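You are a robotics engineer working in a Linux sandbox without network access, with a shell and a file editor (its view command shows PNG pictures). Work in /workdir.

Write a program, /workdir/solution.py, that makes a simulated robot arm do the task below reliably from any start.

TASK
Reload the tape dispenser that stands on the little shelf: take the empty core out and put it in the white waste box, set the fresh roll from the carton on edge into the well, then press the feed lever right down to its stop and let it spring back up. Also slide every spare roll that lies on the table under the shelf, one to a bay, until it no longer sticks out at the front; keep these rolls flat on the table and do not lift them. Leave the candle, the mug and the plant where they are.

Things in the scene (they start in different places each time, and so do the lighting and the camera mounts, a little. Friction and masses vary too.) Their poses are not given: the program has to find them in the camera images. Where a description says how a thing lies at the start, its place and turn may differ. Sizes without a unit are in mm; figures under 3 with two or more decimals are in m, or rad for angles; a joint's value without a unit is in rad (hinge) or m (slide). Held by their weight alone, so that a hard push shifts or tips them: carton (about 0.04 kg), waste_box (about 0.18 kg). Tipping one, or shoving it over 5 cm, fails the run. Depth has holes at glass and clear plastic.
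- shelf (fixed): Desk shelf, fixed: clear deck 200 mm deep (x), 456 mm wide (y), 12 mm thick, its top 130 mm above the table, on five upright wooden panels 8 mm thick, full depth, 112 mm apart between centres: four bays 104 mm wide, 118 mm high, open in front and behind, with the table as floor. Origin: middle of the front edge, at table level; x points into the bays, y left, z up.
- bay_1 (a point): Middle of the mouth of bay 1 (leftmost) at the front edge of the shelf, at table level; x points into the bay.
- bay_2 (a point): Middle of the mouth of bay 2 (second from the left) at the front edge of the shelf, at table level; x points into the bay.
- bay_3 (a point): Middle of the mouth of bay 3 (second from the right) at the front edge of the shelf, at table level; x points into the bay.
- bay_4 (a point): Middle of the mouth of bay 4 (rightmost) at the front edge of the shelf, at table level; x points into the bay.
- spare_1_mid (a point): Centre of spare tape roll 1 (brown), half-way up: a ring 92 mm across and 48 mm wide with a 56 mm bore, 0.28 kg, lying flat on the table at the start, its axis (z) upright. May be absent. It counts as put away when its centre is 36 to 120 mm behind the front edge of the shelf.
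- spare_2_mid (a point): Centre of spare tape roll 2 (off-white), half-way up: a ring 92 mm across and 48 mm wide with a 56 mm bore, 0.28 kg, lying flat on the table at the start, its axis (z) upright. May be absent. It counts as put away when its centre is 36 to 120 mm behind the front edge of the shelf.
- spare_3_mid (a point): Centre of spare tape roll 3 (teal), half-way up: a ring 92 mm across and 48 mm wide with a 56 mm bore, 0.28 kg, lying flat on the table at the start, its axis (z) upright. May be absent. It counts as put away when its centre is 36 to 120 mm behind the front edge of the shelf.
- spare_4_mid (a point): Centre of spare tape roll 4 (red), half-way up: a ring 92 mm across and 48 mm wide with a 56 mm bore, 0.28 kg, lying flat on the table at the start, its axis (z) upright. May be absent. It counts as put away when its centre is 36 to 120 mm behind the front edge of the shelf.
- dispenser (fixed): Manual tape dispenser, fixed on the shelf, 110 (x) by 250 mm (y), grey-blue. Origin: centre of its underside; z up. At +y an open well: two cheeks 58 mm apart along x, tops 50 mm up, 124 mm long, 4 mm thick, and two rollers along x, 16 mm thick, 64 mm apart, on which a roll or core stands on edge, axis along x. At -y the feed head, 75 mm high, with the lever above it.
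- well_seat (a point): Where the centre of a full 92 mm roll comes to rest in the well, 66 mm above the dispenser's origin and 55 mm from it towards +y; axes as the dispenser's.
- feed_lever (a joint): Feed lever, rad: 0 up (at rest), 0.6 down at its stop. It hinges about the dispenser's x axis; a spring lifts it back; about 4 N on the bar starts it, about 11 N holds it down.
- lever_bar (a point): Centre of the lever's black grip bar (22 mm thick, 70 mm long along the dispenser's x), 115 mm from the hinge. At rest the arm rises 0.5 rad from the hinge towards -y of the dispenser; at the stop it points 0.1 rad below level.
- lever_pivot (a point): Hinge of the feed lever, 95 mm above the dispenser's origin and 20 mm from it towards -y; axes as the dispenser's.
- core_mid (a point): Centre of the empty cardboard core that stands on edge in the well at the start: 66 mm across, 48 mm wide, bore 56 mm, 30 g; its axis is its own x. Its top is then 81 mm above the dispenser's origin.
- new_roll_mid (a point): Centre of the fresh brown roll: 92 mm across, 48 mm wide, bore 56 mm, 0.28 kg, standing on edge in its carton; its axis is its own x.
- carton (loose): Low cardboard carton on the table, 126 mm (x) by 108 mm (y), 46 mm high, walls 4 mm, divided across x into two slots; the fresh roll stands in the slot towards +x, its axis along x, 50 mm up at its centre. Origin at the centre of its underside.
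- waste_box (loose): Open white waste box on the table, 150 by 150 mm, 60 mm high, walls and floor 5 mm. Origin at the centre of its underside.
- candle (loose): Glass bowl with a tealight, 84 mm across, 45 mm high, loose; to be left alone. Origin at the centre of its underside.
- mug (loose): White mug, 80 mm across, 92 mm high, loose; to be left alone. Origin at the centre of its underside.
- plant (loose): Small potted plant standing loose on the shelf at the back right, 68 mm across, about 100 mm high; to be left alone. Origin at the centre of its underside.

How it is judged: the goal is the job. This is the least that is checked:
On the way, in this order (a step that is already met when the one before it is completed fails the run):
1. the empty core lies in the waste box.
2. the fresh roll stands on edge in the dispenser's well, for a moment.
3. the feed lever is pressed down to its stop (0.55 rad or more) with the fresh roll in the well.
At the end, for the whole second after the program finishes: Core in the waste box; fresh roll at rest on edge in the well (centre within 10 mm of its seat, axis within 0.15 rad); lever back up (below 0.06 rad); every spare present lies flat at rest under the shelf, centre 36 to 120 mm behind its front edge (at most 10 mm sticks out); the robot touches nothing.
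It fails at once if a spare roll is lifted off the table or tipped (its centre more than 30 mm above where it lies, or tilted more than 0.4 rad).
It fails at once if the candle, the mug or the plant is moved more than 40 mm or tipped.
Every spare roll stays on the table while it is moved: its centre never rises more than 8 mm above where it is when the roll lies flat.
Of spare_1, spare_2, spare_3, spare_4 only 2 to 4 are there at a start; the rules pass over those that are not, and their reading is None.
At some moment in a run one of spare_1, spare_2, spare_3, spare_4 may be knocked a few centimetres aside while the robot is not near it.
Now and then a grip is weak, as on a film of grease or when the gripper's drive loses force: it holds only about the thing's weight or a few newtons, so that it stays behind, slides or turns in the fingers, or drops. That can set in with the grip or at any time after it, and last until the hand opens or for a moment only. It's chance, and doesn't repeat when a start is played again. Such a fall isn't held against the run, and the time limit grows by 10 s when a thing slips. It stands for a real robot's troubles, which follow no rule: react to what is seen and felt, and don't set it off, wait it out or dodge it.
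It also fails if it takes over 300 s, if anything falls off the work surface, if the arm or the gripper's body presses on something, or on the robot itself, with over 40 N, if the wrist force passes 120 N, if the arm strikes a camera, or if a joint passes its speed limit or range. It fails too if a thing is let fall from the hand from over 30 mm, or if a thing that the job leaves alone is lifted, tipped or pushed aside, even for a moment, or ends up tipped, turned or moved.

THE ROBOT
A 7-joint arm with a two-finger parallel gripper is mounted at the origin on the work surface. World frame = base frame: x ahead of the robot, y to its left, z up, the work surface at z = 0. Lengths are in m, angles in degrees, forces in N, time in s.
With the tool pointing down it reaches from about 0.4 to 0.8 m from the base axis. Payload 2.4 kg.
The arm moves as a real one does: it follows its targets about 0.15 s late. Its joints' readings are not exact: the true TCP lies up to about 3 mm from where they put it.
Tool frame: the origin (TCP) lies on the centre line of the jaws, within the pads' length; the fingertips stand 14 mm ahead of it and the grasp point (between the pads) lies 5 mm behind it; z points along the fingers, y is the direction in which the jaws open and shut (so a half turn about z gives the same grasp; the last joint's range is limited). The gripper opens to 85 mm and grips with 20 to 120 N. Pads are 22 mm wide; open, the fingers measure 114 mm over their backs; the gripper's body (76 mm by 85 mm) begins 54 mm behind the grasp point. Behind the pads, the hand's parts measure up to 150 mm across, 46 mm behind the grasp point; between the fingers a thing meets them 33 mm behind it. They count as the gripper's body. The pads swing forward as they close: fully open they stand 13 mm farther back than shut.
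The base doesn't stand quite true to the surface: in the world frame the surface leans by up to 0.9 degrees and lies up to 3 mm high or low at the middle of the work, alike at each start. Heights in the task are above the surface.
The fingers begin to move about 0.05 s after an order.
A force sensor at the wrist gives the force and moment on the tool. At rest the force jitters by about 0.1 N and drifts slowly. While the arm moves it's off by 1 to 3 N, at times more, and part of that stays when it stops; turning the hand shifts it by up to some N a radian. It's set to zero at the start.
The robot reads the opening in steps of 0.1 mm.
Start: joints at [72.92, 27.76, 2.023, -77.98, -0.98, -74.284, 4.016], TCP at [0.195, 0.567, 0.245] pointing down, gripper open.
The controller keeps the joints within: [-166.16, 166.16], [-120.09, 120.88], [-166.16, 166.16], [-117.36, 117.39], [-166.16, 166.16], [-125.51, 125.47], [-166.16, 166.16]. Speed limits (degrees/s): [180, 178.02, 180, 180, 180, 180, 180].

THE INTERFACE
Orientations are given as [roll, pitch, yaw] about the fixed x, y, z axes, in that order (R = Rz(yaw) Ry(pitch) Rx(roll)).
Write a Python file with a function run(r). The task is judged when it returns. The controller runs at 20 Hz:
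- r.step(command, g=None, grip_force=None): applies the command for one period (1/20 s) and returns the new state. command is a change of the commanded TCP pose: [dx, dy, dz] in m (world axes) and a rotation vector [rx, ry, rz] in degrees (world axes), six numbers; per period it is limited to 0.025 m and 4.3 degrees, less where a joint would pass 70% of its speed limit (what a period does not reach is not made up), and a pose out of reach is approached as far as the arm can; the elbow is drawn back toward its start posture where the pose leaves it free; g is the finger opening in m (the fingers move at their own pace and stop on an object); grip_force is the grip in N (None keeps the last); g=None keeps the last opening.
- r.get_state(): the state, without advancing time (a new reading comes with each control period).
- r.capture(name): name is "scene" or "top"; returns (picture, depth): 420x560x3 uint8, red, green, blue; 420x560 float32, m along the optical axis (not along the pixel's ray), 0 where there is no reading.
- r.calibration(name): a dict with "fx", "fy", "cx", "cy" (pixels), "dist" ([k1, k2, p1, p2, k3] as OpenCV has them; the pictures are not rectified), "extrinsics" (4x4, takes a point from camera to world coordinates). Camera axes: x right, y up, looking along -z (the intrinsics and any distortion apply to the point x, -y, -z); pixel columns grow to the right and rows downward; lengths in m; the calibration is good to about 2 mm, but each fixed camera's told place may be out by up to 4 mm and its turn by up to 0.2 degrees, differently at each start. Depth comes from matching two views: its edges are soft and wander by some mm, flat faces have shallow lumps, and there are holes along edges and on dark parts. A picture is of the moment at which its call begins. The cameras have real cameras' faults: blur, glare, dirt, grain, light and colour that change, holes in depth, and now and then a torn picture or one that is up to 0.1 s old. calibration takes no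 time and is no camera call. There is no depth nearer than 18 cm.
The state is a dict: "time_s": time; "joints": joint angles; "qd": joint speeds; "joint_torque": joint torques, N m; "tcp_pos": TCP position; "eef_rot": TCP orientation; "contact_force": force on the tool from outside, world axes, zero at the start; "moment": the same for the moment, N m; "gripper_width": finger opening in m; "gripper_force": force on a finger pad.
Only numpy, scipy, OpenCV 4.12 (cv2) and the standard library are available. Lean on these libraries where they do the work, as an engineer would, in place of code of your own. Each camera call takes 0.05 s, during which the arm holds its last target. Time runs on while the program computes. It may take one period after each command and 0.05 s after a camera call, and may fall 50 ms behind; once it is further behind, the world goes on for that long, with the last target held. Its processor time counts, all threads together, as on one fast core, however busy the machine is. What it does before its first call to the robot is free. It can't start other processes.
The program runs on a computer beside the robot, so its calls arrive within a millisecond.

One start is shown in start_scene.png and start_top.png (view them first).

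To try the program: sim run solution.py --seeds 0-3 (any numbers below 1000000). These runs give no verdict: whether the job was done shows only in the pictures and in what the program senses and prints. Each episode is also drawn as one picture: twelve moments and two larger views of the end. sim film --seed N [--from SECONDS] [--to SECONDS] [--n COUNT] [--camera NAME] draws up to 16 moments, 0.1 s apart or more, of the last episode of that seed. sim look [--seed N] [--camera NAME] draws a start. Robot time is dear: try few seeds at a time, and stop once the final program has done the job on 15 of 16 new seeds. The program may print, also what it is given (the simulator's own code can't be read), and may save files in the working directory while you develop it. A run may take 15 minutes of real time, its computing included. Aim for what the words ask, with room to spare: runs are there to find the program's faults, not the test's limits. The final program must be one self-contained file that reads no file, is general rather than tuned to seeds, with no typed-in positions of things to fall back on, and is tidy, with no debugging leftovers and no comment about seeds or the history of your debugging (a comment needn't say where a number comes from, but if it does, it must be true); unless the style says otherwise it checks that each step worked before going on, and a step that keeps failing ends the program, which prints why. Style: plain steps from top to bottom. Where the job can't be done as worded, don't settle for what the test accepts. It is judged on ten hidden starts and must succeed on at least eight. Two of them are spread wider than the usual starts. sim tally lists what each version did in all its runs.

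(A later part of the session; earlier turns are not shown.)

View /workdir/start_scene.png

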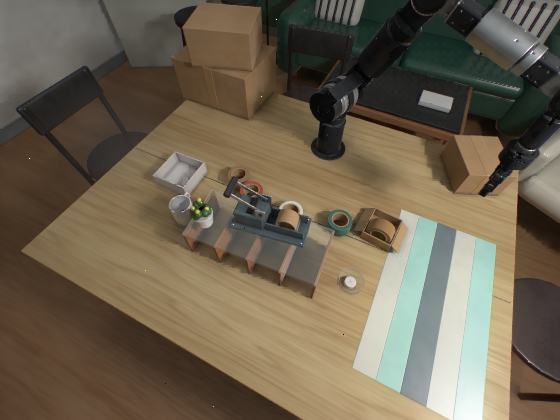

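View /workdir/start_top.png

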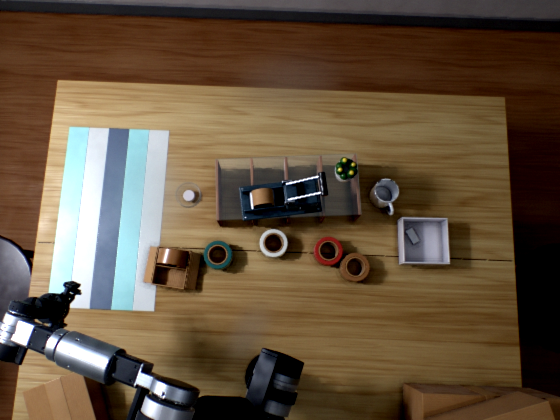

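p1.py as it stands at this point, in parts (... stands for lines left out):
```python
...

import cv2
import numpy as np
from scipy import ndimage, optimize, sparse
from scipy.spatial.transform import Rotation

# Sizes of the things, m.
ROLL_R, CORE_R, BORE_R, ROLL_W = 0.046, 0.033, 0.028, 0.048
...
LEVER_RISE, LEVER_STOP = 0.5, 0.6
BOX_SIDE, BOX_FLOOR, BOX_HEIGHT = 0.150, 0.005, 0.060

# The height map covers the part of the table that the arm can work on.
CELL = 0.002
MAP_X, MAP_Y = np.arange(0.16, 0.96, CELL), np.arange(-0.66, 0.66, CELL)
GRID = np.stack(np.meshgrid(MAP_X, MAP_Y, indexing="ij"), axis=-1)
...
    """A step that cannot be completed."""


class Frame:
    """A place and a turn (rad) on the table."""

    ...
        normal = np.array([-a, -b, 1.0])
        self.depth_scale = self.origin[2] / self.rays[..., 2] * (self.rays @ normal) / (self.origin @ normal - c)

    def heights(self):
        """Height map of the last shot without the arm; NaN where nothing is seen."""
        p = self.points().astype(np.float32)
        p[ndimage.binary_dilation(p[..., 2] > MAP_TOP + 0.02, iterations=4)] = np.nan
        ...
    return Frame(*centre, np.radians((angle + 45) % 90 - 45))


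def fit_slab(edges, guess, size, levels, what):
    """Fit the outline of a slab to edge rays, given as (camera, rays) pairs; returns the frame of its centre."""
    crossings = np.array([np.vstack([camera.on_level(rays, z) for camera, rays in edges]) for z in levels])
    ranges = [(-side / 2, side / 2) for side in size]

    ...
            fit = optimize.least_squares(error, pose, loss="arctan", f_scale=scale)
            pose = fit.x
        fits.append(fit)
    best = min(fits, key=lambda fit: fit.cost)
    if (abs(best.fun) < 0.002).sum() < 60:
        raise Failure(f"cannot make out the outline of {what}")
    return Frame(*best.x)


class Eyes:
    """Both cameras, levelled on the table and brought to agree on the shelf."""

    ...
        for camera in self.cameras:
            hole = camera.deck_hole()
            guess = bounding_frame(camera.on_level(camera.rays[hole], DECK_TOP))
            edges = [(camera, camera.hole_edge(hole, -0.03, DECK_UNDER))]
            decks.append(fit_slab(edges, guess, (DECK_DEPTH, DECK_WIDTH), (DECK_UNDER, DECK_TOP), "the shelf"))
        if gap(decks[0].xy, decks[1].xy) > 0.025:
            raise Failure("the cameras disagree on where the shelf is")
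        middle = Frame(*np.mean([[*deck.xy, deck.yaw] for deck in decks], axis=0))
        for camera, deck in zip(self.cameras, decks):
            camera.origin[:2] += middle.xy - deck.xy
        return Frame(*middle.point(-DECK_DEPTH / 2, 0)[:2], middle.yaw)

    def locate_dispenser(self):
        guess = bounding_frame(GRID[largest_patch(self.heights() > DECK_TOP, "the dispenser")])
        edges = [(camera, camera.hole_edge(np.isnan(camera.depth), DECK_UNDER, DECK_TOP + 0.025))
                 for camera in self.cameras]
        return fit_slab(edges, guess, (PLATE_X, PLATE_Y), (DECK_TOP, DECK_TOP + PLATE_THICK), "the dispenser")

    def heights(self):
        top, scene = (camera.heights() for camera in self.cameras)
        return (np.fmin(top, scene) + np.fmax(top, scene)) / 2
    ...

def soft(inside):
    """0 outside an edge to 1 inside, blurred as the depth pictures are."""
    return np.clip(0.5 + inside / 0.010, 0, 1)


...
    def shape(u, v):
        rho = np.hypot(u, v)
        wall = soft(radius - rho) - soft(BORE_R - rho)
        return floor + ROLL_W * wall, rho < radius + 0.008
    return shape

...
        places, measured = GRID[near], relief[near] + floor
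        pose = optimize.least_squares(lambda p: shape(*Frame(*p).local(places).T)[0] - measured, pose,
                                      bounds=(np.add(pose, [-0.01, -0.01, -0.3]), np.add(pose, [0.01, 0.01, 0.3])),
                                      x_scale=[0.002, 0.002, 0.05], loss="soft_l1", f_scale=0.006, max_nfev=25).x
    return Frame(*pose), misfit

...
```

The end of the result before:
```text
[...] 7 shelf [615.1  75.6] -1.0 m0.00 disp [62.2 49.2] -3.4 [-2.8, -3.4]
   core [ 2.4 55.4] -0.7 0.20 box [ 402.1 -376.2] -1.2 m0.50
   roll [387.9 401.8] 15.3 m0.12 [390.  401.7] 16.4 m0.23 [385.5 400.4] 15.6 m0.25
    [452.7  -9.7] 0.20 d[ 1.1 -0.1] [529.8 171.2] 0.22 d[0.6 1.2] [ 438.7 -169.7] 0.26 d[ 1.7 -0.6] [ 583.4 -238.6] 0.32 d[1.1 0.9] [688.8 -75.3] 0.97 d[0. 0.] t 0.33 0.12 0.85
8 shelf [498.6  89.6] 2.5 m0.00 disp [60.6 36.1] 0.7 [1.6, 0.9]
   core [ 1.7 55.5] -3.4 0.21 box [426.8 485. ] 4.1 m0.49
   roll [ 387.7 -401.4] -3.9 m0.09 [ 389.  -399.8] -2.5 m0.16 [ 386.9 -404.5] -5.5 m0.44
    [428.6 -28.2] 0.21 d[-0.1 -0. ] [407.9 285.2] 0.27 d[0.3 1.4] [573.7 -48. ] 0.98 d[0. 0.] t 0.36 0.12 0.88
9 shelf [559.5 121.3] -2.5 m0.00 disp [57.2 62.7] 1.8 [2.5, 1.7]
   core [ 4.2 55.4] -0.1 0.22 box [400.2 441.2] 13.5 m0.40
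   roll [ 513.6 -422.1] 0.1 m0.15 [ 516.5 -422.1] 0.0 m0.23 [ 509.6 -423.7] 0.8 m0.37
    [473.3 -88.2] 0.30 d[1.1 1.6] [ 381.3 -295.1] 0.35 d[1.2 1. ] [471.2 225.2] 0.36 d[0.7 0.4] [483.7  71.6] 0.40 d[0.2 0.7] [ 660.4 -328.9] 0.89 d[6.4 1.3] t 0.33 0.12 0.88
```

```bash
cd /workdir; python3 - <<'E'
s=open('p1.py').read()
a=s.index("        edges = [(camera, camera.hole_edge(np.isnan");b=s.index("    def heights(self):\n        top")
s=s[:a]+'''        plates = [fit_slab(camera, camera.hole_edge(np.isnan(camera.depth), DECK_UNDER, DECK_TOP + 0.025), guess,
                           (PLATE_X, PLATE_Y), (DECK_TOP, DECK_TOP + PLATE_THICK)) for camera in self.cameras]
        return agreed(plates, "the dispenser")

'''+s[b:]
a=s.index("            edges = [(camera, camera.hole_edge(hole");b=s.index("        for camera, deck in zip")
s=s[:a]+'''            decks.append(fit_slab(camera, camera.hole_edge(hole, -0.03, DECK_UNDER), guess,
                                  (DECK_DEPTH, DECK_WIDTH), (DECK_UNDER, DECK_TOP)))
        middle = agreed(decks, "the shelf")
'''+s[b:]
s=s.replace("def fit_slab(edges, guess, size, levels, what)","def fit_slab(camera, rays, guess, size, levels)").replace("to edge rays, given as (camera, rays) pairs;","to a camera's edge rays;")
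s=s.replace("np.vstack([camera.on_level(rays, z) for camera, rays in edges])","camera.on_level(rays, z)")
a=s.index("    best = min(fits");b=s.index("class Eyes")
s=s[:a]+'''    return Frame(*min(fits, key=lambda fit: fit.cost).x)


def agreed(frames, what):
    """Mean of the frames that the two cameras found for one thing."""
    if gap(frames[0].xy, frames[1].xy) > 0.025 or abs(frames[0].yaw - frames[1].yaw) > 0.1:
        raise Failure(f"the cameras disagree on where {what} is")
    return Frame(*np.mean([[*frame.xy, frame.yaw] for frame in frames], axis=0))


'''+s[b:]
s=s.replace("inside / 0.010","inside / 0.013").replace("floor + ROLL_W * wall","floor + 0.92 * ROLL_W * wall").replace("max_nfev=25","gtol=None, max_nfev=25")
s=s.replace("from scipy import ndimage, optimize, sparse\n","from scipy import ndimage, optimize, sparse\nfrom scipy.sparse.csgraph import dijkstra\n")
s=s.replace("\n# The height map covers",'''
# The robot, m and rad. Hand positions are those of the shut fingertips.
TIP_AHEAD, TIP_TO_WRIST, PAD_HALF, OPEN = 0.014, 0.314, 0.011, 0.085
NEAREST_WRIST = 0.370
PERIOD = 0.05
TRAVEL_Z, CARRY_Z = 0.335, 0.275
PARK_BEARING, PARK_RADIUS = np.radians(62), 0.55

# Stowing: x of a roll's centre in the shelf's frame when lined up, in the mouth of its bay, and put away.
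LINED_UP, IN_MOUTH, PUT_AWAY = -0.072, -0.033, 0.056
PUSH_TILT = np.radians(25)
TRIES = 4

# The height map covers''')
s=s.replace('''class Frame:''','''class Setback(Exception):
    """One try at a step went wrong; the step can be tried again."""


class Frame:''')
open('p1.py','w').write(s)
E
cat > p2.py <<'E'


# ---------------------------------------------------------------- moving

class Arm:
    """Moves the fingertips in the table frame.

    A pose is (x, y, z, yaw, tilt). At yaw 0 the jaws open along y; a positive tilt points the fingers forward.
    """

    def __init__(self, r, to_table):
        self.r, self.to_table = r, to_table
        self.state = r.get_state()
        self.offset = np.zeros(3)
        self.sent = self.tip(), self.rotation()
        self.pose = np.r_[self.tip(), np.radians(self.state["eef_rot"][2]), 0.0]

    def rotation(self):
        return self.to_table * Rotation.from_euler("xyz", self.state["eef_rot"], degrees=True)

    def tip(self):
        tcp = WORK_MIDDLE + self.to_table.apply(self.state["tcp_pos"] - WORK_MIDDLE)
        return tcp + self.rotation().apply(TIP_AHEAD * UP) + self.offset

    def force(self):
        return self.to_table.apply(np.array(self.state["contact_force"]))

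    def width(self):
        return self.state["gripper_width"]

    def correct(self, shift):
        """Add a shift to what the arm takes its position to be; nothing moves."""
        self.offset += shift
        self.pose[:3] += shift
        self.sent = self.sent[0] + shift, self.sent[1]

    def step(self, pose, opening=None, grip=None):
        position, rotation = pose[:3].copy(), Rotation.from_euler("xyz", [np.pi, -pose[4], pose[3]])
        change = [position - self.sent[0], (rotation * self.sent[1].inv()).as_rotvec(degrees=True)]
        self.state = self.r.step(self.to_table.inv().apply(change).ravel(), opening, grip)
        self.pose, self.sent = pose.copy(), (position, rotation)

    def wait(self, seconds):
        for _ in range(round(seconds / PERIOD)):
            self.step(self.pose)

    def settle(self):
        """Come to rest in free space, and make up any motion that the controller left out."""
        for _ in range(4):
            self.wait(0.2)
            for _ in range(20):
                if np.abs(self.state["qd"]).max() < 4:
                    break
                self.wait(PERIOD)
            miss, turn = self.tip() - self.sent[0], (self.rotation() * self.sent[1].inv()).as_rotvec()
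            share = 1 / max(1, np.linalg.norm(miss) / 0.008, np.linalg.norm(turn) / 0.03)
            self.sent = self.sent[0] + share * miss, Rotation.from_rotvec(share * turn) * self.sent[1]
            if np.linalg.norm(miss) < 0.003 and np.linalg.norm(turn) < 0.01:
                return

    def follow(self, poses, speed, limit):
        """Move smoothly through poses; on a change of force above the limit, give way and raise a Setback."""
        poses = np.vstack([self.pose, poses])
        legs = np.diff(poses, axis=0)
        seconds = np.max([np.linalg.norm(legs[:, :3], axis=1) / speed, abs(legs[:, 3]) / 1.1, abs(legs[:, 4]) / 0.5],
                         axis=0)
        knots = np.r_[0, np.cumsum(seconds + 1e-6)]
        blend = 7 if speed > 0.15 else 3
        times = PERIOD * np.arange(1 - blend // 2, knots[-1] / PERIOD + blend // 2 + 1)
        track = np.column_stack([np.interp(times, knots, column) for column in poses.T])
        before = self.force()
        for pose in ndimage.uniform_filter1d(track, blend, axis=0, mode="nearest"):
            self.step(pose)
            push = self.force() - before
            if np.linalg.norm(push) > limit:
                self.give_way(0.001 * push / np.linalg.norm(push))
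                raise Setback(f"the hand met something at {self.tip().round(3)}")

    def give_way(self, extra=0.0):
        """Take the target back to where the hand is."""
        back = np.r_[self.tip() + extra - self.pose[:3], 0, 0]
        steps = int(np.linalg.norm(back) / 0.02) + 1
        for _ in range(steps):
            self.step(self.pose + back / steps)
        self.wait(0.15)

    def move(self, point, yaw=None, tilt=None, speed=0.25, limit=15.0):
        yaw, tilt = self.pose[3] if yaw is None else yaw, self.pose[4] if tilt is None else tilt
        self.follow([np.r_[point, yaw, tilt]], speed, limit)

    def rise(self, z, speed=0.3):
        """Draw the hand back along the fingers up to the height z."""
        if z > self.pose[2]:
            fingers = self.sent[1].apply(UP)
            self.move(self.pose[:3] + fingers * (z - self.pose[2]) / fingers[2], speed=speed, limit=40.0)

    def travel(self, xy, yaw, z=TRAVEL_Z):
        """Go up to the height z, swing round the base to above xy, and stop there with the hand upright."""
        start, end = complex(*self.pose[:2]), complex(*xy[:2])
        arc = start * (end / start) ** np.linspace(0, 1, 12)
        self.follow(np.c_[arc.real, arc.imag, np.full(12, z), np.linspace(self.pose[3], yaw, 12), np.zeros(12)],
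                    0.4, 25.0)
        self.settle()

    def easy_yaw(self, yaw, xy, period=np.pi):
        """Of the equivalent yaws that keep the last joint well in range at xy, the nearest to the present one."""
        options = yaw + period * np.arange(-4, 5)
        options = options[abs(options - np.arctan2(xy[1], xy[0])) < np.radians(125)]
        return options[abs(options - self.pose[3]).argmin()]

    def park(self):
        """Move aside, out of the cameras' way."""
        bearing = PARK_BEARING if self.pose[1] > -0.1 else -PARK_BEARING
        self.travel(PARK_RADIUS * np.array([np.cos(bearing), np.sin(bearing)]),
                    np.clip(self.pose[3], bearing - 1.6, bearing + 1.6))

    def feel(self, direction, distance, speed=0.012, force=3.0):
        """Advance until something pushes back; returns where the fingertips stopped, or None."""
        self.wait(0.15)
        before = self.force()
        for _ in range(round(distance / speed / PERIOD)):
            self.step(self.pose + np.r_[direction * speed * PERIOD, 0, 0])
            if (before - self.force()) @ direction > force:
                touch = self.tip()
                self.give_way()
                return touch
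        return None

    def fingers(self, opening, grip=20.0, comply=False):
        """Work the fingers until they stop. With comply, the hand shifts so that they close evenly on a thing."""
        jaws, before, widths = self.sent[1].apply([0, 1, 0]), self.force(), [self.width()]
        for count in range(1, 80):
            side = (self.force() - before) @ jaws if comply else 0.0
            shift = jaws * np.clip(6e-5 * (side - np.clip(side, -2, 2)), -0.001, 0.001)
            target = max(opening, widths[0] - 0.003 * count) if comply else opening
            self.step(self.pose + np.r_[shift, 0, 0], target, grip)
            widths.append(self.width())
            if count >= 4 and np.ptp(widths[-4:]) < 0.0003:
                break
        return self.width()


# ---------------------------------------------------------------- the job

class Job:
    """The robot and what it knows of the scene."""

    def __init__(self, r):
        self.eyes = Eyes(r)
        self.shelf = self.eyes.locate_shelf()
        self.dispenser = self.eyes.locate_dispenser()
        self.well = self.dispenser.point(0, WELL_Y)[:2]
        self.from_shelf = self.shelf.distance(GRID, (0, DECK_DEPTH), (-DECK_WIDTH / 2, DECK_WIDTH / 2))
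        self.heights = self.first_heights = self.eyes.heights()
        self.box, misfit = match(self.heights, open_box, HALF_TURN / 2)
        if misfit > 0.9:
            raise Failure("cannot see the waste box")
        self.spares = flat_rolls(self.heights)
        self.filled_bays = set()
        self.arm = Arm(r, self.eyes.to_table)

    def look(self):
        self.arm.park()
        self.heights = self.eyes.look()

    def attempt(self, what, step):
        """Do a step; after a setback, withdraw, look again and retry."""
        for _ in range(TRIES):
            try:
                return step(self)
            except Setback as setback:
                print(f"setback while trying to {what}: {setback}")
                self.arm.rise(min(self.arm.pose[2] + 0.05, TRAVEL_Z), speed=0.08)
                self.look()
        raise Failure(f"could not {what} in {TRIES} tries")


def touch_dispenser(job):
    """Touch the core's top and the well's cheeks, to take out the offset between the arm and the cameras."""
    arm, dispenser = job.arm, job.dispenser

    def touch(direction, distance):
        point = arm.feel(direction, distance)
        if point is None:
            raise Setback("nothing was felt where the dispenser was seen")
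        arm.move(point - 0.006 * direction, speed=0.08, limit=40.0)
        return point

    core_top, cheek_end, probe_z = CORE_SEAT + CORE_R, WELL_Y + 0.062, DECK_TOP + 0.040
    arm.step(arm.pose, 0.0)
    arm.travel(job.well, arm.easy_yaw(dispenser.yaw + np.pi / 2, job.well))
    arm.move(at(job.well, core_top + 0.014))
    arm.settle()
    arm.correct(UP * (core_top - touch(-UP, 0.028)[2]))

    arm.move(dispenser.point(0, cheek_end - 0.002, core_top + 0.008), speed=0.12)
    arm.move(dispenser.point(0, cheek_end - 0.002, probe_z), speed=0.05, limit=8.0)
    sides = [dispenser.local(touch(way * dispenser.ahead, 0.045))[0] for way in (1, -1)]
    arm.correct(-np.mean(sides) * dispenser.ahead)

    arm.move(dispenser.point(-0.005, cheek_end + 0.026, probe_z), speed=0.08)
    arm.move(dispenser.point(-0.028, cheek_end + 0.026, probe_z), speed=0.08)
    arm.correct(dispenser.left * (cheek_end + PAD_HALF - dispenser.local(touch(-dispenser.left, 0.03))[1]))


def find_ring(job, radius, centre_z, name):
    """The core or the fresh roll, where it belongs or where it fell: (frame, height of its top, on edge?)."""
    frame, misfit = match(job.heights, ring_on_edge(radius, centre_z), HALF_TURN)
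    if misfit < 0.5:
        return frame, centre_z + radius, True
    raise Failure(f"cannot see {name}")


def pick(job, xy, yaw, z, size, grip):
    """Grip a thing of the given size from above, with the fingertips at the height z, and lift it."""
    arm = job.arm
    arm.step(arm.pose, min(size + 0.028, OPEN))
    arm.travel(xy, yaw, TRAVEL_Z if gap(arm.pose, xy) > 0.12 else CARRY_Z)
    arm.move(at(xy, z + 0.05))
    arm.wait(0.1)
    arm.move(at(xy, z), speed=0.05, limit=7.0)
    arm.settle()
    arm.fingers(0.0, comply=True)
    width = arm.fingers(0.0, grip)
    if abs(width - size) > 0.008:
        arm.fingers(min(size + 0.028, OPEN))
        raise Setback(f"the fingers closed to {width * 1000:.0f} mm")
    arm.rise(z + 0.05, speed=0.1)
    check_grip(arm)


def check_grip(arm):
    if arm.width() < 0.012:
        raise Setback("it slipped out of the fingers")


def set_down(arm, xy, z):
    """Lower the held thing until it rests, with the fingertips near the height z or above, and let go."""
    arm.move(at(xy, min(z + 0.045, arm.pose[2])), speed=0.2)
    check_grip(arm)
    if arm.feel(-UP, 0.06, speed=0.03, force=4.0) is None:
        check_grip(arm)
    arm.fingers(min(arm.width() + 0.022, OPEN))
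    arm.rise(arm.pose[2] + 0.05, speed=0.12)


def before_well(job):
    """A place in front of the well, from which the hand can swing sideways without passing over the lever."""
    return job.shelf.point(-0.085, job.shelf.local(job.well)[1])


def discard_core(job):
    arm = job.arm
    core, top, on_edge = find_ring(job, CORE_R, CORE_SEAT, "the core")
    if gap(core.xy, job.well) < 0.012:
        core = Frame(*job.well, job.dispenser.yaw)
    pick(job, core.xy, arm.easy_yaw(core.yaw + np.pi / 2, core.xy), top - 0.026, ROLL_W, 40.0)
    arm.travel(before_well(job), arm.pose[3], CARRY_Z)
    arm.travel(job.box.xy, arm.easy_yaw(job.box.yaw, job.box.xy, np.pi / 2), CARRY_Z)
    set_down(arm, job.box.xy, BOX_FLOOR + 2 * CORE_R - 0.026)
    job.look()
    if not core_in_box(job):
        raise Setback("the core is not in the waste box")


def core_in_box(job):
    inside = abs(job.box.local(GRID)).max(axis=-1) < BOX_SIDE / 2 - 0.016
    return (job.heights[inside] > 0.038).sum() * CELL ** 2 > 0.0004


def load_roll(job):
    arm = job.arm
    roll, top, on_edge = find_ring(job, ROLL_R, 0.05, "the fresh roll")
    pick(job, roll.xy, arm.easy_yaw(roll.yaw + np.pi / 2, roll.xy), top - 0.038, ROLL_W, 70.0)
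    yaw = arm.easy_yaw(job.dispenser.yaw + np.pi / 2, job.well)
    arm.travel(before_well(job), yaw, CARRY_Z)
    arm.travel(job.well, yaw, CARRY_Z)
    set_down(arm, job.well, ROLL_SEAT + ROLL_R - 0.038)
    job.look()
    if not roll_in_well(job):
        raise Setback("the fresh roll is not seated in the well")


def roll_in_well(job):
    roll, misfit = match(job.heights, ring_on_edge(ROLL_R, ROLL_SEAT), [job.dispenser.yaw], gap(GRID, job.well) < 0.03)
    return misfit < GOOD_FIT and gap(roll.xy, job.well) < 0.010


def press_lever(job):
    arm = job.arm

    def on_bar(angle):
        return job.dispenser.point(0, PIVOT_Y - LEVER_ARM * np.cos(LEVER_RISE - angle),
                                   PIVOT_Z + LEVER_ARM * np.sin(LEVER_RISE - angle) + BAR_R)

    def feel_angle(distance, force):
        touch = arm.feel(-UP, distance, force=force)
        if touch is None:
            raise Setback("the lever did not push back")
        return LEVER_RISE - np.arcsin((touch[2] - BAR_R - PIVOT_Z) / LEVER_ARM)

    yaw = arm.easy_yaw(job.dispenser.yaw + np.pi / 2, on_bar(0))
    stroke = [np.r_[on_bar(angle), yaw, 0] for angle in np.linspace(-0.06, LEVER_STOP - 0.08, 10)]
    arm.step(arm.pose, 0.0, 60.0)
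    arm.travel(stroke[0], yaw)
    arm.follow(stroke, 0.06, 28.0)
    pressed = feel_angle(0.025, 8.0)
    arm.wait(0.2)
    arm.follow(stroke[::-1], 0.08, 40.0)
    if pressed < LEVER_STOP - 0.04:
        raise Setback(f"the lever stopped at {pressed:.2f} rad")
    if feel_angle(0.02, 2.0) > 0.05:
        raise Setback("the lever did not spring back")


def plan_drag(job, rolls):
    """Choose the next roll and its bay: (bay, hand yaw, way points from the roll to in front of the bay)."""
    grid, cell = GRID[::2, ::2], 2 * CELL
    lowest = np.fmin(*(camera.heights() for camera in job.eyes.cameras))[::2, ::2]
    from_shelf = job.from_shelf[::2, ::2]
    from_rolls = np.array([gap(grid, roll) - ROLL_R for roll in rolls])
    elsewhere = (from_rolls.min(axis=0) > 0.010) & (from_shelf > 0.010)
    # The candle's glass shows only as a patch without depth.
    glass = np.isnan(lowest) & (abs(job.shelf.local(grid)[..., 1]) > DECK_WIDTH / 2) & elsewhere
    glass = ndimage.binary_dilation(ndimage.binary_opening(glass, np.ones((3, 3))), iterations=2)
    tall = (job.heights[::2, ::2] > 0.058) & elsewhere
    low = ndimage.binary_opening((lowest > 0.017) & elsewhere, np.ones((2, 2)))
    from_tall = np.minimum(ndimage.distance_transform_edt(~tall) * cell, from_shelf)
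    from_fixed = np.minimum(ndimage.distance_transform_edt(~glass) * cell, from_tall)
    from_low = ndimage.distance_transform_edt(~low) * cell

    def node(xy):
        return int(gap(grid, xy).argmin())

    def hand_room(yaw):
        side = 0.026 * Frame(0, 0, yaw).left[:2] / cell
        return np.minimum(*(ndimage.shift(from_tall, way * side, order=1, mode="nearest") for way in (1, -1))) - 0.040

    def crowding(room):
        return (np.maximum(0.022 - room, 0) / 0.008) ** 3

    nodes = np.arange(from_shelf.size).reshape(from_shelf.shape)
    links = [(0, 1), (1, 0), (1, 1), (1, -1), (1, 2), (2, 1), (1, -2), (2, -1)]
    tails = np.tile(nodes[2:-2, 2:-2].ravel(), len(links))
    heads = np.concatenate([np.roll(nodes, link, (0, 1))[2:-2, 2:-2].ravel() for link in links])
    places = grid.reshape(-1, 2)
    lengths = gap(places[tails], places[heads])

    def search(roll, yaw, from_others):
        toll = (1 + crowding(np.minimum(from_low, from_others) - ROLL_R)
                + 4 * crowding(np.minimum(from_fixed - ROLL_R, hand_room(yaw)))).ravel()
        graph = sparse.csr_matrix((lengths * (toll[tails] + toll[heads]) / 2, (tails, heads)), (nodes.size,) * 2)
        return dijkstra(graph, directed=False, indices=node(roll), return_predecessors=True)

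    # The hand faces the bays unless it needs turning to fit beside the mug or the shelf's end.
    turns = job.shelf.yaw + np.radians([0, 30, -30, 60, -60, 90])
    rooms = np.array([np.minimum(hand_room(yaw), 0.018).ravel() for yaw in turns])
    yaws = [turns[rooms[:, node(roll)].argmax()] for roll in rolls]

    # Share out the bays as if each roll were alone, then take the roll that the others hinder least.
    bays = [bay for bay in range(len(BAY_Y)) if bay not in job.filled_bays]
    goals = [node(job.shelf.point(LINED_UP, BAY_Y[bay])) for bay in bays]
    alone = np.array([search(roll, yaw, np.inf)[0][goals] for roll, yaw in zip(rolls, yaws)])
    options = []
    for i, j in zip(*optimize.linear_sum_assignment(alone ** 2)):
        cost, previous = search(rolls[i], yaws[i], np.delete(from_rolls, i, axis=0).min(axis=0, initial=np.inf))
        path = [goals[j]]
        while previous[path[-1]] >= 0:
            path.append(previous[path[-1]])
        corners = cv2.approxPolyDP(places[path[::-1]].astype(np.float32), 0.003, False)[1:-1, 0]
        way = np.vstack([rolls[i], corners, job.shelf.point(LINED_UP, BAY_Y[bays[j]])[:2]])
        options.append((cost[goals[j]] - 0.9 * alone[i, j], bays[j], yaws[i], way))
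    return min(options)[1:]


def drag_to_bay(job, bay, yaw, way):
    """With the fingers loosely in its bore, slide a roll along the way and into the mouth of the bay."""
    arm, drag_z = job.arm, 0.024
    arm.step(arm.pose, 0.0, 20.0)
    arm.travel(way[0], yaw)
    arm.move(at(way[0], ROLL_W + 0.02), speed=0.3)
    arm.settle()
    arm.move(at(way[0], drag_z), speed=0.04, limit=5.0)
    bore = arm.fingers(0.05)
    if bore > 0.046:
        arm.fingers(0.0)
        raise Setback("the fingers are not in the roll's bore")
    arm.step(arm.pose, max(bore - 0.005, 0.0))
    arm.wait(0.25)
    arm.follow([[*xy, drag_z, yaw, 0] for xy in way[1:]] + [[*way[-1], drag_z, job.shelf.yaw, 0]], 0.09, 14.0)
    arm.move(job.shelf.point(IN_MOUTH + 0.007, BAY_Y[bay], drag_z), tilt=0.65 * push_tilt(job, bay), speed=0.05)
    arm.fingers(0.004)
    arm.rise(ROLL_W + 0.018, speed=0.1)


def push_tilt(job, bay):
    """How far the hand can lean back from the deck at a bay before the wrist is too near the base."""
    reach = np.linalg.norm(job.shelf.point(0, BAY_Y[bay]))
    return min(PUSH_TILT, np.arcsin(min((reach - NEAREST_WRIST) / TIP_TO_WRIST, 1)))


def push_in(job, bay, roll_x):
    """Push the roll whose centre is at roll_x home from behind, leaning the hand back to clear the deck."""
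    arm, shelf, y, push_z = job.arm, job.shelf, BAY_Y[bay], 0.012
    start_x, end_x = roll_x - ROLL_R - PAD_HALF - 0.012, PUT_AWAY - ROLL_R - PAD_HALF + 0.003
    tilt = push_tilt(job, bay)
    start_tilt = max(0.0, tilt - (end_x - start_x) / TIP_TO_WRIST)
    arm.step(arm.pose, 0.024)
    arm.move(shelf.point(start_x, y, ROLL_W + 0.018), tilt=start_tilt, speed=0.14)
    arm.settle()
    arm.move(shelf.point(start_x, y, push_z), speed=0.06, limit=8.0)
    arm.move(shelf.point(end_x - 0.016, y, push_z), tilt=tilt - 0.03, speed=0.05)
    try:
        arm.move(shelf.point(end_x, y, push_z), tilt=tilt, speed=0.02, limit=6.0)
    except Setback:
        print(f"the push into bay {bay + 1} met resistance near its end")
    arm.wait(0.15)
    arm.move(shelf.point(-0.075, y, 0.04), tilt=0.0, speed=0.12, limit=30.0)


def sticking_out(job, bay):
    """How far a roll in the bay sticks out beyond the front edge; 0 if it does not."""
    x, y = job.shelf.local(GRID).transpose(2, 0, 1)
    roll = (job.heights > 0.028) & (job.heights < 0.07) & (abs(y - BAY_Y[bay]) < 0.025)
    ahead = roll & (x > -0.012) & (x < -0.002)
    return -np.percentile(x[roll & (x > -0.09) & (x < 0)], 2) if ahead.sum() > 12 else 0.0


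def stow_one_spare(job):
    """Put one more roll away; returns False when there is none left to do."""
    rolls = []
    for roll in flat_rolls(job.heights):
        x, y = job.shelf.local(roll)
        bay = int(np.argmin(abs(np.array(BAY_Y) - y)))
        if x < -0.045 or abs(y - BAY_Y[bay]) > 0.025:
            rolls.append(roll)
    for bay in job.filled_bays:
        if sticking_out(job, bay):
            print("sticks out", bay, sticking_out(job, bay))
    if not rolls:
        return False
    bay, yaw, way = plan_drag(job, rolls)
    drag_to_bay(job, bay, yaw, way)
    job.filled_bays.add(bay)
    push_in(job, bay, IN_MOUTH)
    job.look()
    return True


def run(r):
    try:
        job = Job(r)
        job.attempt("touch the dispenser", touch_dispenser)
        job.attempt("put the core in the waste box", discard_core)
        job.attempt("set the fresh roll in the well", load_roll)
        job.attempt("press the feed lever", press_lever)
        job.look()
        while job.attempt("put a spare roll away", stow_one_spare):
            pass
        print("done")
    except (Failure, Setback) as reason:
        print(f"stopped: {reason}")
E
cat > dbg.py <<'E'


import pickle
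np.set_printoptions(suppress=True,precision=1,linewidth=200)
LOG=[];MAPS=[];J=[]
def _wrap(owner,name,fmt):
    f=owner[name] if isinstance(owner,dict) else getattr(owner,name)
    def g(*a,**k):
        n=len(LOG);o=f(*a,**k)
        pk=max([np.linalg.norm(l['contact_force']) for l in LOG[n:]],default=0)
        print('%.1f'%(LOG[-1]['time_s'] if LOG else 0),name,fmt(a,o),'pk%.0f'%pk);return o
    if isinstance(owner,dict): owner[name]=g
    else: setattr(owner,name,g)
_s=Arm.step
def _step(s,*a,**k): _s(s,*a,**k);LOG.append(dict(s.state,pose=s.pose.copy(),off=s.offset.copy()))
Arm.step=_step
_sh=Camera.shoot
def _shoot(s,n): _sh(s,n);MAPS.append((s.name,s.depth.astype(np.float32)))
Camera.shoot=_shoot
G=globals()
_wrap(G,'touch_dispenser',lambda a,o:(a[0].arm.offset*1e3,a[0].shelf.xy*1e3,len(a[0].spares)))
_wrap(G,'pick',lambda a,o:(a[0].arm.width(),round(a[0].arm.state['gripper_force'])))
_wrap(Arm,'feel',lambda a,o:None if o is None else o*1e3)
_wrap(G,'plan_drag',lambda a,o:(o[0],round(o[1]*57.3),(a[0].shelf.local(o[2])*1e3).round().tolist()))
_wrap(G,'drag_to_bay',lambda a,o:'')
_wrap(G,'push_in',lambda a,o:'')
_wrap(Job,'__init__',lambda a,o:J.append(a[0]))
_run=run
def run(r):
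    k=int(abs(r.calibration('top')['extrinsics'][0][3])*1e7);print('key',k)
    try:
        _run(r)
        j=J[0];x,y=j.shelf.local(GRID).transpose(2,0,1);o=[]
        for b in sorted(j.filled_bays):
            m=(j.heights>.022)&(j.heights<.07)&(abs(y-BAY_Y[b])<.012)&(abs(x)<.06)
            o.append((b,round(np.percentile(x[m],30)*1e3) if m.any() else None))
        print('fronts',o)
    finally: pickle.dump(dict(log=LOG,maps=MAPS,end=[r.capture(n)[0] for n in('top','scene')],top_cal=r.calibration('top'),scene_cal=r.calibration('scene')),open('data/r%d.pkl'%k,'wb'))
E
cat p1.py p2.py > solution.py; cat solution.py dbg.py > dev.py; time sim run dev.py --seeds 0-1
```

```text
seed 0: ran (118.71 s, 3.81 s of it while the program computed)
  peaks (forces smoothed over 0.04 s; joint_speed as a share of its limit): {'wrist_N': 31.23, 'joint_speed': 0.64}
  printed:
    key 1985230
    0.0 __init__ None pk0
    6.9 feel [643.   77.1 212.9] pk10
    10.7 feel [660.8 136.7 168.7] pk9
    13.6 feel [629.7 137.3 167.7] pk5
    16.8 feel [616.7 147.9 168.8] pk6
    17.0 touch_dispenser (array([-0.7,  3. , -1.9]), array([575.6, -36.9]), 3) pk11
    21.9 pick (0.047212, 41) pk6
    29.1 feel [ 380.6 -426.5   45.4] pk32
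    40.5 pick (0.047063999999999995, 72) pk5
    45.5 feel [643.8  78.2 204.5] pk17
    55.2 feel [ 638.3 -119.7  224.7] pk21
    57.5 feel [638.8 -95.8 291.9] pk5
    60.1 plan_drag (0, -5, [[-153.0, 160.0], [-125.0, 163.0], [-117.0, 160.0], [-81.0, 163.0], [-72.0, 168.0]]) pk0
    69.9 drag_to_bay  pk5
    75.8 push_in  pk6
    78.2 plan_drag (3, -5, [[-160.0, -163.0], [-95.0, -159.0], [-72.0, -168.0]]) pk0
    88.8 drag_to_bay  pk7
    94.7 push_in  pk5
    97.0 plan_drag (1, -5, [[-220.0, 25.0], [-111.0, 32.0], [-72.0, 56.0]]) pk0
    108.1 drag_to_bay  pk6
    114.0 push_in  pk5
    done
    fronts [(0, -2), (1, None), (3, 18)]
seed 1: ran (98.09 s, 3.09 s of it while the program computed)
  peaks (forces smoothed over 0.04 s; joint_speed as a share of its limit): {'wrist_N': 39.85, 'joint_speed': 0.36}
  printed:
    key 1836672
    0.0 __init__ None pk0
    6.7 feel [604.5  69.8 212.6] pk10
    10.7 feel [619.  130.7 168.8] pk6
    13.6 feel [587.4 128.7 167.9] pk7
    17.1 feel [572.8 134.3 169. ] pk6
    17.3 touch_dispenser (array([-2.5,  7. , -1.6]), array([551.7, -26.6]), 2) pk11
    22.3 pick (0.047212, 41) pk4
    28.1 feel [343.  283.6  43.9] pk47
    38.9 pick (0.047212, 72) pk4
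    44.3 feel [605.1  70.  202.2] pk16
    54.0 feel [ 615.2 -126.1  225.1] pk24
    56.2 feel [ 614.  -102.7  292.3] pk5
    58.9 plan_drag (0, 4, [[-101.0, 113.0], [-72.0, 168.0]]) pk0
    68.5 drag_to_bay  pk5
    74.4 push_in  pk5
    76.7 plan_drag (2, 4, [[-164.0, -102.0], [-146.0, -87.0], [-72.0, -56.0]]) pk0
    87.2 drag_to_bay  pk4
    93.1 push_in  pk5
    done
    fronts [(0, 13), (2, None)]
seed 0 drawn, picture: /workdir/pics/film_13_0.png
seed 1 drawn, picture: /workdir/pics/film_13_1.png
2 run

real	1m52.674s
user	0m0.025s
sys	0m0.004s
```

View /workdir/pics/film_13_0.png

```bash
cd /workdir; cat > pl.py <<'E'
import pickle,sys,numpy as np,cv2
np.set_printoptions(suppress=True,precision=1,linewidth=200)
d=pickle.load(open(f'data/r{sys.argv[1]}.pkl','rb'));a,b=map(float,sys.argv[2:4]);n=int(sys.argv[4])
for l in [l for l in d['log'] if a<=l['time_s']<=b][::n]:
    print('%.2f'%l['time_s'],l['pose']*[1e3,1e3,1e3,57.3,57.3],l['tcp_pos']*1e3,'F',l['contact_force'],'w %.1f %.0f'%(l['gripper_width']*1e3,l['gripper_force']),l['joints'].round().astype(int))
E
python3 pl.py 1836672 27.6 28.4 1; echo; python3 pl.py 1985230 64.5 75.8 4
cat > endv.py <<'E'
# end pictures rectified to the rolls' top level, in the shelf frame, with the front edge and bay lines
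import sys,pickle
from solution import *
class Rep:
    def __init__(s,d): s.d=d
    def calibration(s,n): return s.d[n+'_cal']
    def capture(s,n): return None,np.nan_to_num([m for k,m in s.d['maps'] if k==n][0])
out=[]
for k in sys.argv[1:]:
    d=pickle.load(open(f'data/r{k}.pkl','rb'));e=Eyes(Rep(d));S=e.locate_shelf();c=e.cameras[0];cal=d['top_cal']
    X,Y=np.meshgrid(np.arange(.2,-.12,-.001),np.arange(.3,-.3,-.001),indexing='ij')
    P=np.dstack([S.xy+np.dstack([X,Y])@S.axes,X*0+.048])-c.origin
    P=P@e.to_table.as_matrix()@cal['extrinsics'][:3,:3]
    im=cv2.remap(d['end'][0][...,::-1],(cal['cx']+cal['fx']*P[...,0]/-P[...,2]).astype('f'),(cal['cy']+cal['fy']*P[...,1]/P[...,2]).astype('f'),cv2.INTER_CUBIC)
    im=(255*np.clip(im/np.percentile(im,99),0,1)**.55).astype(np.uint8).copy()
    im[200,::3]=(0,255,0);cv2.putText(im,k,(5,15),0,.5,(255,0,0));out.append(im)
while len(out)%2: out.append(out[0]*0)
cv2.imwrite('a.png',np.vstack([np.hstack(out[i:i+2]) for i in range(0,len(out),2)]))
E
python3 endv.py 1985230 1836672
```

View /workdir/a.png

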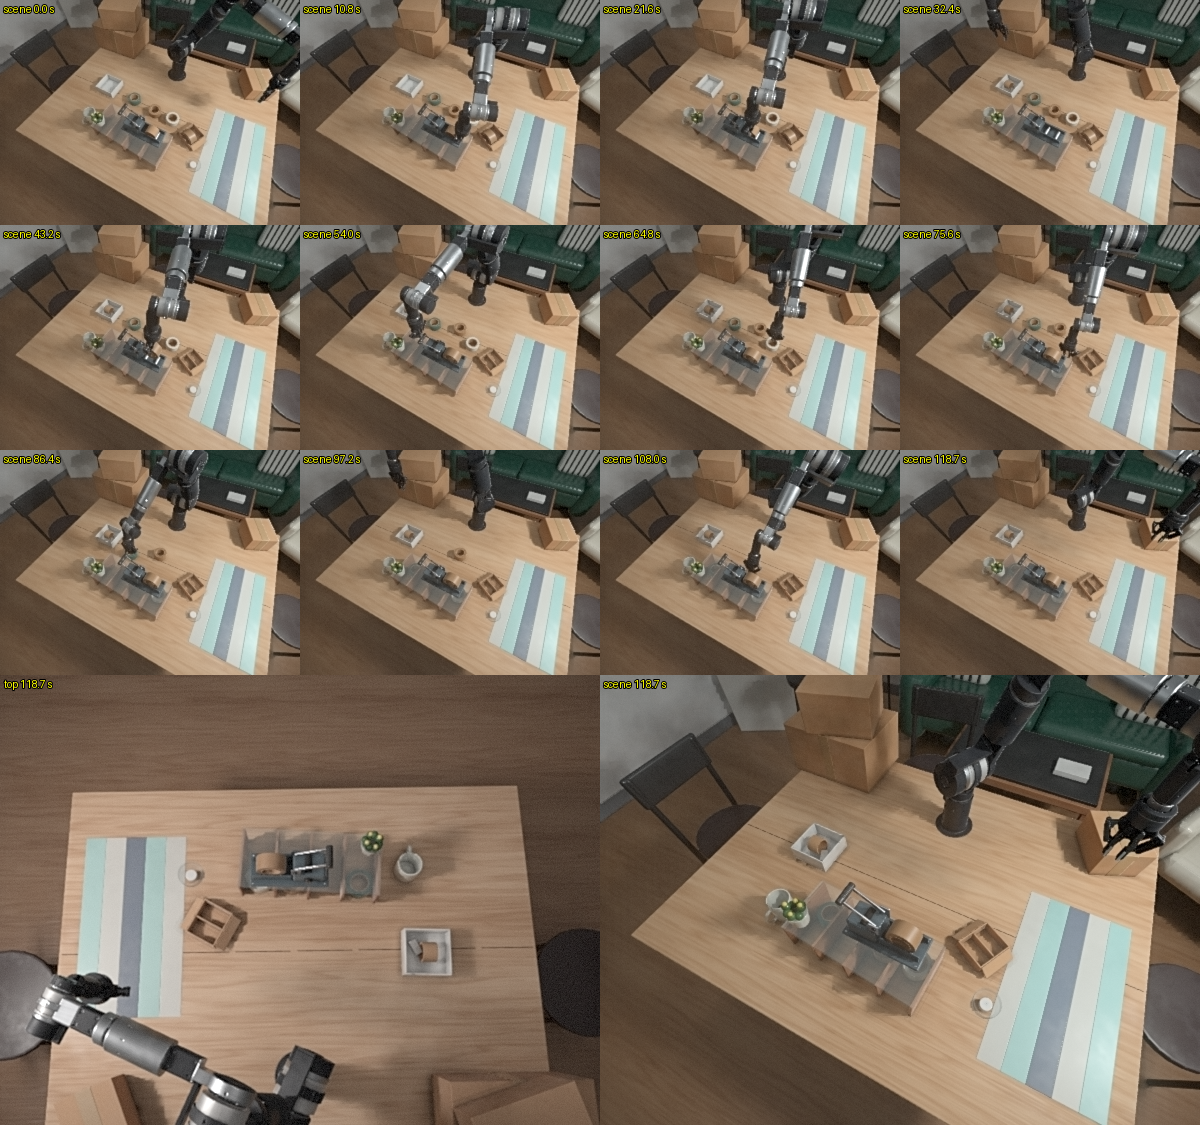

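```text
27.61 [342.8 283.4  48.   83.5   0. ] [346.1 277.1  68.2] F [0.6 0.7 0.1] w 47.2 41 [  45   24   -3 -114    2  -43  -42]
27.66 [342.8 283.4  46.5  83.5   0. ] [346.1 277.   66.7] F [ 0.5  0.3 -0.3] w 47.2 41 [  46   24   -3 -114    2  -42  -42]
27.71 [342.8 283.4  45.   83.5   0. ] [346.  277.   65.2] F [0.6 0.5 0.1] w 47.2 41 [  46   24   -3 -114    2  -42  -42]
27.76 [342.8 283.4  43.5  83.5   0. ] [346.  277.   63.7] F [ 0.3  0.4 -0.1] w 47.2 41 [  46   24   -3 -114    2  -42  -42]
27.81 [342.8 283.4  42.   83.5   0. ] [346.  277.   62.2] F [0.1 0.5 0.1] w 47.2 41 [  46   25   -3 -114    2  -42  -42]
27.86 [342.8 283.4  40.5  83.5   0. ] [346.  277.   60.7] F [ 0.6  0.7 -0.1] w 47.2 41 [  46   25   -3 -114    2  -42  -42]
27.91 [342.8 283.4  39.   83.5   0. ] [346.1 277.   59.5] F [-4.1  0.5 27.6] w 47.2 44 [  46   25   -3 -114    2  -41  -42]
27.96 [343.  283.6  43.9  83.5   0. ] [346.1 277.1  59.3] F [-7.6 -0.4 46.6] w 47.2 46 [  46   25   -3 -114    2  -41  -42]
28.01 [343.  283.6  43.9  83.5   0. ] [346.1 277.2  59.4] F [-6.3 -1.1 36.7] w 47.2 45 [  46   25   -3 -114    2  -41  -42]
28.06 [343.  283.6  43.9  83.5   0. ] [346.1 277.1  59.5] F [-3.9 -0.4 23.9] w 47.2 44 [  46   25   -4 -114    2  -41  -42]
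28.11 [343.  283.6  43.9  83.5   0. ] [346.  277.1  59.5] F [-2.5 -0.1 18.1] w 47.2 43 [  46   25   -4 -114    2  -41  -42]
28.16 [343.  283.6  43.9  83.5   0. ] [346.  277.   59.6] F [-1.6  0.4 15.7] w 47.2 43 [  46   25   -4 -114    2  -41  -42]
28.21 [343.  283.6  43.9  83.5   0. ] [345.9 277.   59.4] F [1.4 1.4 0.7] w 53.1 0 [  46   25   -4 -114    2  -41  -42]
28.26 [343.  283.6  43.9  83.5   0. ] [345.8 276.9  59.4] F [1.  0.9 0.3] w 60.2 0 [  46   25   -4 -114    2  -41  -42]
28.31 [343.  283.6  43.9  83.5   0. ] [345.8 276.8  59.4] F [0.8 0.7 0.1] w 67.5 0 [  46   25   -4 -114    2  -41  -43]
28.36 [343.  283.6  43.9  83.5   0. ] [345.7 276.7  59.4] F [ 1.   0.6 -0.1] w 69.1 0 [  46   25   -4 -114    2  -41  -43]

64.52 [435.6 135.2  87.7  -4.6   0. ] [438.3 132.7 139.9] F [ 2.3 -3.2 -0.1] w 0.0 0 [  31   21  -12 -107    5  -54   22]
64.72 [435.6 135.2  68.   -4.6   0. ] [436.7 131.8  96.7] F [ 3.5 -2.6 -0.7] w 0.0 0 [  30   24  -11 -109    6  -48   21]
64.92 [435.6 135.2  68.   -4.6   0. ] [437.2 132.1  85.3] F [ 2.7 -3.2  0. ] w 0.0 0 [  30   25  -11 -110    6  -46   21]
65.12 [435.6 135.2  62.   -4.6   0. ] [438.  133.3  82.7] F [ 2.8 -3.1  0.1] w 0.0 0 [  30   26  -11 -110    6  -46   21]
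65.32 [435.6 135.2  54.   -4.6   0. ] [437.3 133.3  74.5] F [ 3.3 -3.3  0.5] w 0.0 0 [  30   27  -10 -110    6  -45   21]
65.52 [435.6 135.2  46.   -4.6   0. ] [437.1 133.1  66.3] F [ 3.3 -3.3  0.5] w 0.0 0 [  30   27  -10 -110    7  -44   20]
65.72 [435.6 135.2  38.   -4.6   0. ] [437.1 133.1  58.3] F [ 3.  -3.2  0.3] w 0.0 0 [  30   28  -10 -110    7  -43   20]
65.92 [435.6 135.2  30.   -4.6   0. ] [437.  133.   50.3] F [ 2.8 -3.1 -0.2] w 0.0 0 [  29   29  -10 -111    7  -42   20]
66.12 [435.6 135.2  24.   -4.6   0. ] [436.8 133.   42.4] F [ 3.1 -3.3 -0.4] w 0.0 0 [  29   30  -10 -111    7  -41   20]
66.32 [435.6 135.2  24.   -4.6   0. ] [436.7 132.9  38.8] F [ 2.8 -3.2  0.1] w 13.3 0 [  29   30  -10 -111    7  -40   20]
66.52 [435.6 135.2  24.   -4.6   0. ] [436.8 132.9  38.7] F [ 3.1 -3.  -1.7] w 28.4 18 [  29   30  -10 -111    7  -40   20]
66.72 [435.6 135.2  24.   -4.6   0. ] [436.8 132.9  38.7] F [ 3.2 -3.  -1.8] w 28.4 18 [  29   30  -10 -111    7  -40   20]
66.92 [437.1 135.3  24.   -4.6   0. ] [436.8 132.9  38.7] F [ 2.9 -3.2  0.2] w 23.4 0 [  29   30  -10 -111    7  -40   20]
67.12 [453.6 135.7  24.   -4.6   0. ] [442.2 133.1  38.5] F [ 1.1 -3.8 -0.4] w 23.4 0 [  29   31  -10 -110    7  -40   20]
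67.32 [470.9 133.1  24.   -4.6   0. ] [460.1 133.5  38.3] F [ 1.4 -3.1  0.7] w 23.4 1 [  28   32   -9 -108    7  -42   19]
67.52 [488.7 132.   24.   -4.6   0. ] [477.3 130.1  38.2] F [ 1.3 -3.3 -0.2] w 23.4 1 [  26   33   -9 -105    7  -43   18]
67.72 [506.6 132.4  24.   -4.6   0. ] [495.3 129.6  38.1] F [ 1.5 -3.5 -0.1] w 23.4 1 [  25   35   -8 -102    6  -44   18]
67.92 [517.3 136.3  24.   -4.6   0. ] [512.4 131.6  37.9] F [ 2.  -3.7 -0. ] w 23.4 1 [  24   36   -7 -100    6  -45   18]
68.12 [524.7 135.7  24.   -4.6   2.6] [520.3 133.7  37.6] F [ 0.9 -4.1  1.2] w 23.4 1 [ 23  37  -7 -99   5 -45  19]
68.32 [534.7 134.9  24.   -4.6   6.2] [529.  133.8  37.1] F [ 1.2 -3.5 -0.4] w 23.4 1 [  24   36   -8 -100    4  -41   20]
68.52 [544.7 134.1  24.   -4.6   9.7] [538.8 133.1  36.9] F [ 2.2 -3.1 -0.3] w 23.4 1 [  25   36   -9 -101    3  -37   21]
68.72 [554.7 133.3  24.   -4.6  13.2] [548.7 132.3  36.8] F [ 2.1 -2.6 -0.6] w 23.4 1 [  27   36  -10 -103    2  -33   22]
68.92 [562.8 132.7  24.   -4.6  16.1] [559.  131.8  37.9] F [ 2.1 -3.2 -0.4] w 23.4 1 [  28   36  -11 -104    1  -28   23]
69.12 [563.1 132.7  24.   -4.6  16.3] [564.1 131.   37.9] F [ 2.7 -3.2  0.9] w 10.1 0 [  29   36  -12 -105    1  -26   24]
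69.32 [563.1 132.7  24.   -4.6  16.3] [564.6 130.7  37.8] F [ 2.7 -3.3  0.8] w 4.0 0 [  29   36  -12 -105    1  -26   24]
69.52 [560.3 132.9  33.6  -4.6  16.3] [564.1 130.4  37.9] F [ 3.2 -3.1  0.4] w 4.0 0 [  29   36  -12 -105    1  -26   24]
69.72 [554.8 133.3  52.8  -4.6  16.3] [559.9 130.6  52.3] F [ 3.1 -3.3  1.3] w 4.0 0 [  30   34  -13 -105    0  -27   25]
69.92 [550.9 133.6  66.   -4.6  16.3] [555.2 131.7  72.2] F [ 3.2 -3.2  1.9] w 4.0 0 [  31   32  -13 -105    0  -29   25]
70.12 [537.  134.8  66.   -4.6  14. ] [551.  131.3  79.7] F [ 3.8 -2.9  0.8] w 23.5 0 [  31   31  -13 -105    0  -30   25]
70.32 [509.1 137.   66.   -4.6   9.5] [529.5 133.1  79.3] F [ 2.6 -3.1  1. ] w 24.0 0 [  30   30  -12 -106    1  -34   24]
70.52 [487.6 138.7  66.   -4.6   6.1] [502.8 135.2  79.9] F [ 3.1 -3.5  0.5] w 24.0 0 [  30   29  -11 -106    2  -39   23]
70.72 [487.4 138.7  66.   -4.6   6. ] [490.4 136.6  80.2] F [ 2.5 -3.3  0.4] w 24.0 0 [  29   28  -10 -107    3  -41   23]
70.92 [487.4 138.7  60.   -4.6   6. ] [488.  136.6  79.8] F [ 3.4 -3.6  0.3] w 24.0 0 [  29   28  -10 -107    3  -41   23]
71.12 [487.4 138.7  48.   -4.6   6. ] [486.8 136.8  72.6] F [ 2.9 -3.   0.7] w 24.0 0 [  29   29  -10 -107    3  -40   23]
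71.32 [487.4 138.7  36.   -4.6   6. ] [486.3 136.5  59.7] F [ 3.1 -2.9  0.2] w 24.0 0 [  29   30  -10 -108    3  -38   23]
71.52 [487.4 138.7  24.   -4.6   6. ] [486.3 136.4  47.6] F [ 3.2 -3.   0.6] w 24.0 0 [  29   31   -9 -108    3  -37   23]
71.72 [487.4 138.7  13.   -4.6   6. ] [486.2 136.3  35.7] F [ 3.1 -3.3  0.6] w 24.0 0 [  28   32   -9 -109    4  -35   23]
71.92 [489.9 138.5  12.   -4.6   6.5] [485.9 136.1  27.7] F [ 2.9 -3.6  0.2] w 24.0 0 [  28   33   -9 -109    4  -34   22]
72.12 [499.8 137.7  12.   -4.6   8.5] [492.  136.6  27.3] F [ 3.1 -3.5  0.2] w 24.0 0 [  28   33   -9 -109    4  -33   23]
72.32 [509.8 136.9  12.   -4.6  10.4] [501.3 135.   27.1] F [ 1.6 -2.9  0.8] w 24.0 1 [  29   34  -10 -109    3  -31   23]
72.52 [519.8 136.1  12.   -4.6  12.4] [511.1 134.2  26.8] F [ 2.1 -3.2  0.3] w 24.0 0 [  30   34  -11 -109    2  -29   24]
72.72 [529.7 135.3  12.   -4.6  14.4] [520.9 133.3  26.6] F [ 1.7 -3.2  0.4] w 24.0 0 [  30   35  -12 -109    2  -26   24]
72.92 [539.7 134.5  12.   -4.6  16.3] [530.5 132.2  26.3] F [ 1.3 -2.8 -0.4] w 24.0 0 [  31   35  -13 -109    1  -24   25]
73.12 [549.7 133.7  12.   -4.6  18.3] [541.1 131.7  26.6] F [ 1.8 -3.2  0.2] w 24.0 0 [  32   36  -14 -109    1  -22   25]
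73.32 [559.6 132.9  12.   -4.6  20.2] [551.2 131.   26.6] F [ 1.4 -3.4  0.3] w 24.0 0 [  33   36  -15 -109    1  -20   26]
73.52 [569.6 132.1  12.   -4.6  22.2] [561.3 130.2  26.5] F [ 2.2 -3.3  0.2] w 24.0 0 [  33   37  -16 -108    0  -17   27]
73.72 [575.1 131.7  12.   -4.6  23.3] [570.6 129.4  26.4] F [ 2.2 -3.1  1.2] w 24.0 0 [  34   38  -17 -108    0  -15   27]
73.92 [578.1 131.5  12.   -4.6  23.6] [574.2 129.2  26.3] F [ 1.8 -3.1  0.3] w 24.0 0 [  34   38  -17 -108    0  -15   27]
74.12 [582.1 131.1  12.   -4.6  24. ] [578.1 129.   26.6] F [ 2.2 -3.   0.9] w 24.0 0 [  34   39  -17 -108    0  -14   27]
74.32 [586.1 130.8  12.   -4.6  24.5] [582.  128.7  26.4] F [ 1.7 -3.3  0.5] w 24.0 0 [  34   39  -17 -108    0  -14   27]
74.52 [590.  130.5  12.   -4.6  24.9] [585.9 128.4  26.4] F [ 1.4 -2.8  1.1] w 24.0 0 [  34   39  -18 -107    0  -13   27]
74.72 [591.  130.4  12.   -4.6  25. ] [589.2 128.1  26.3] F [ 2.  -3.   0.8] w 24.0 0 [  34   40  -18 -107    0  -13   27]
74.92 [586.6 130.8  13.6  -4.6  23.6] [589.7 127.9  26.4] F [ 2.3 -2.4  1. ] w 24.0 0 [  34   40  -18 -107    0  -13   27]
75.12 [569.  132.2  20.   -4.6  17.8] [579.4 127.7  28.8] F [ 2.8 -2.3  1.2] w 24.0 0 [  33   38  -16 -106    0  -18   26]
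75.32 [551.5 133.6  26.4  -4.6  12.1] [563.5 129.4  36.1] F [ 3.  -3.   1.1] w 24.0 0 [  29   36  -13 -105    1  -26   24]
75.52 [533.9 135.   32.9  -4.6   6.4] [546.1 130.6  42.6] F [ 3.1 -3.   0.5] w 24.0 0 [  27   35  -10 -103    2  -34   22]
75.72 [517.1 136.4  39.   -4.6   0.9] [528.6 132.   49.1] F [ 2.9 -3.  -0.1] w 24.0 0 [  24   35   -7 -101    3  -41   21]
```

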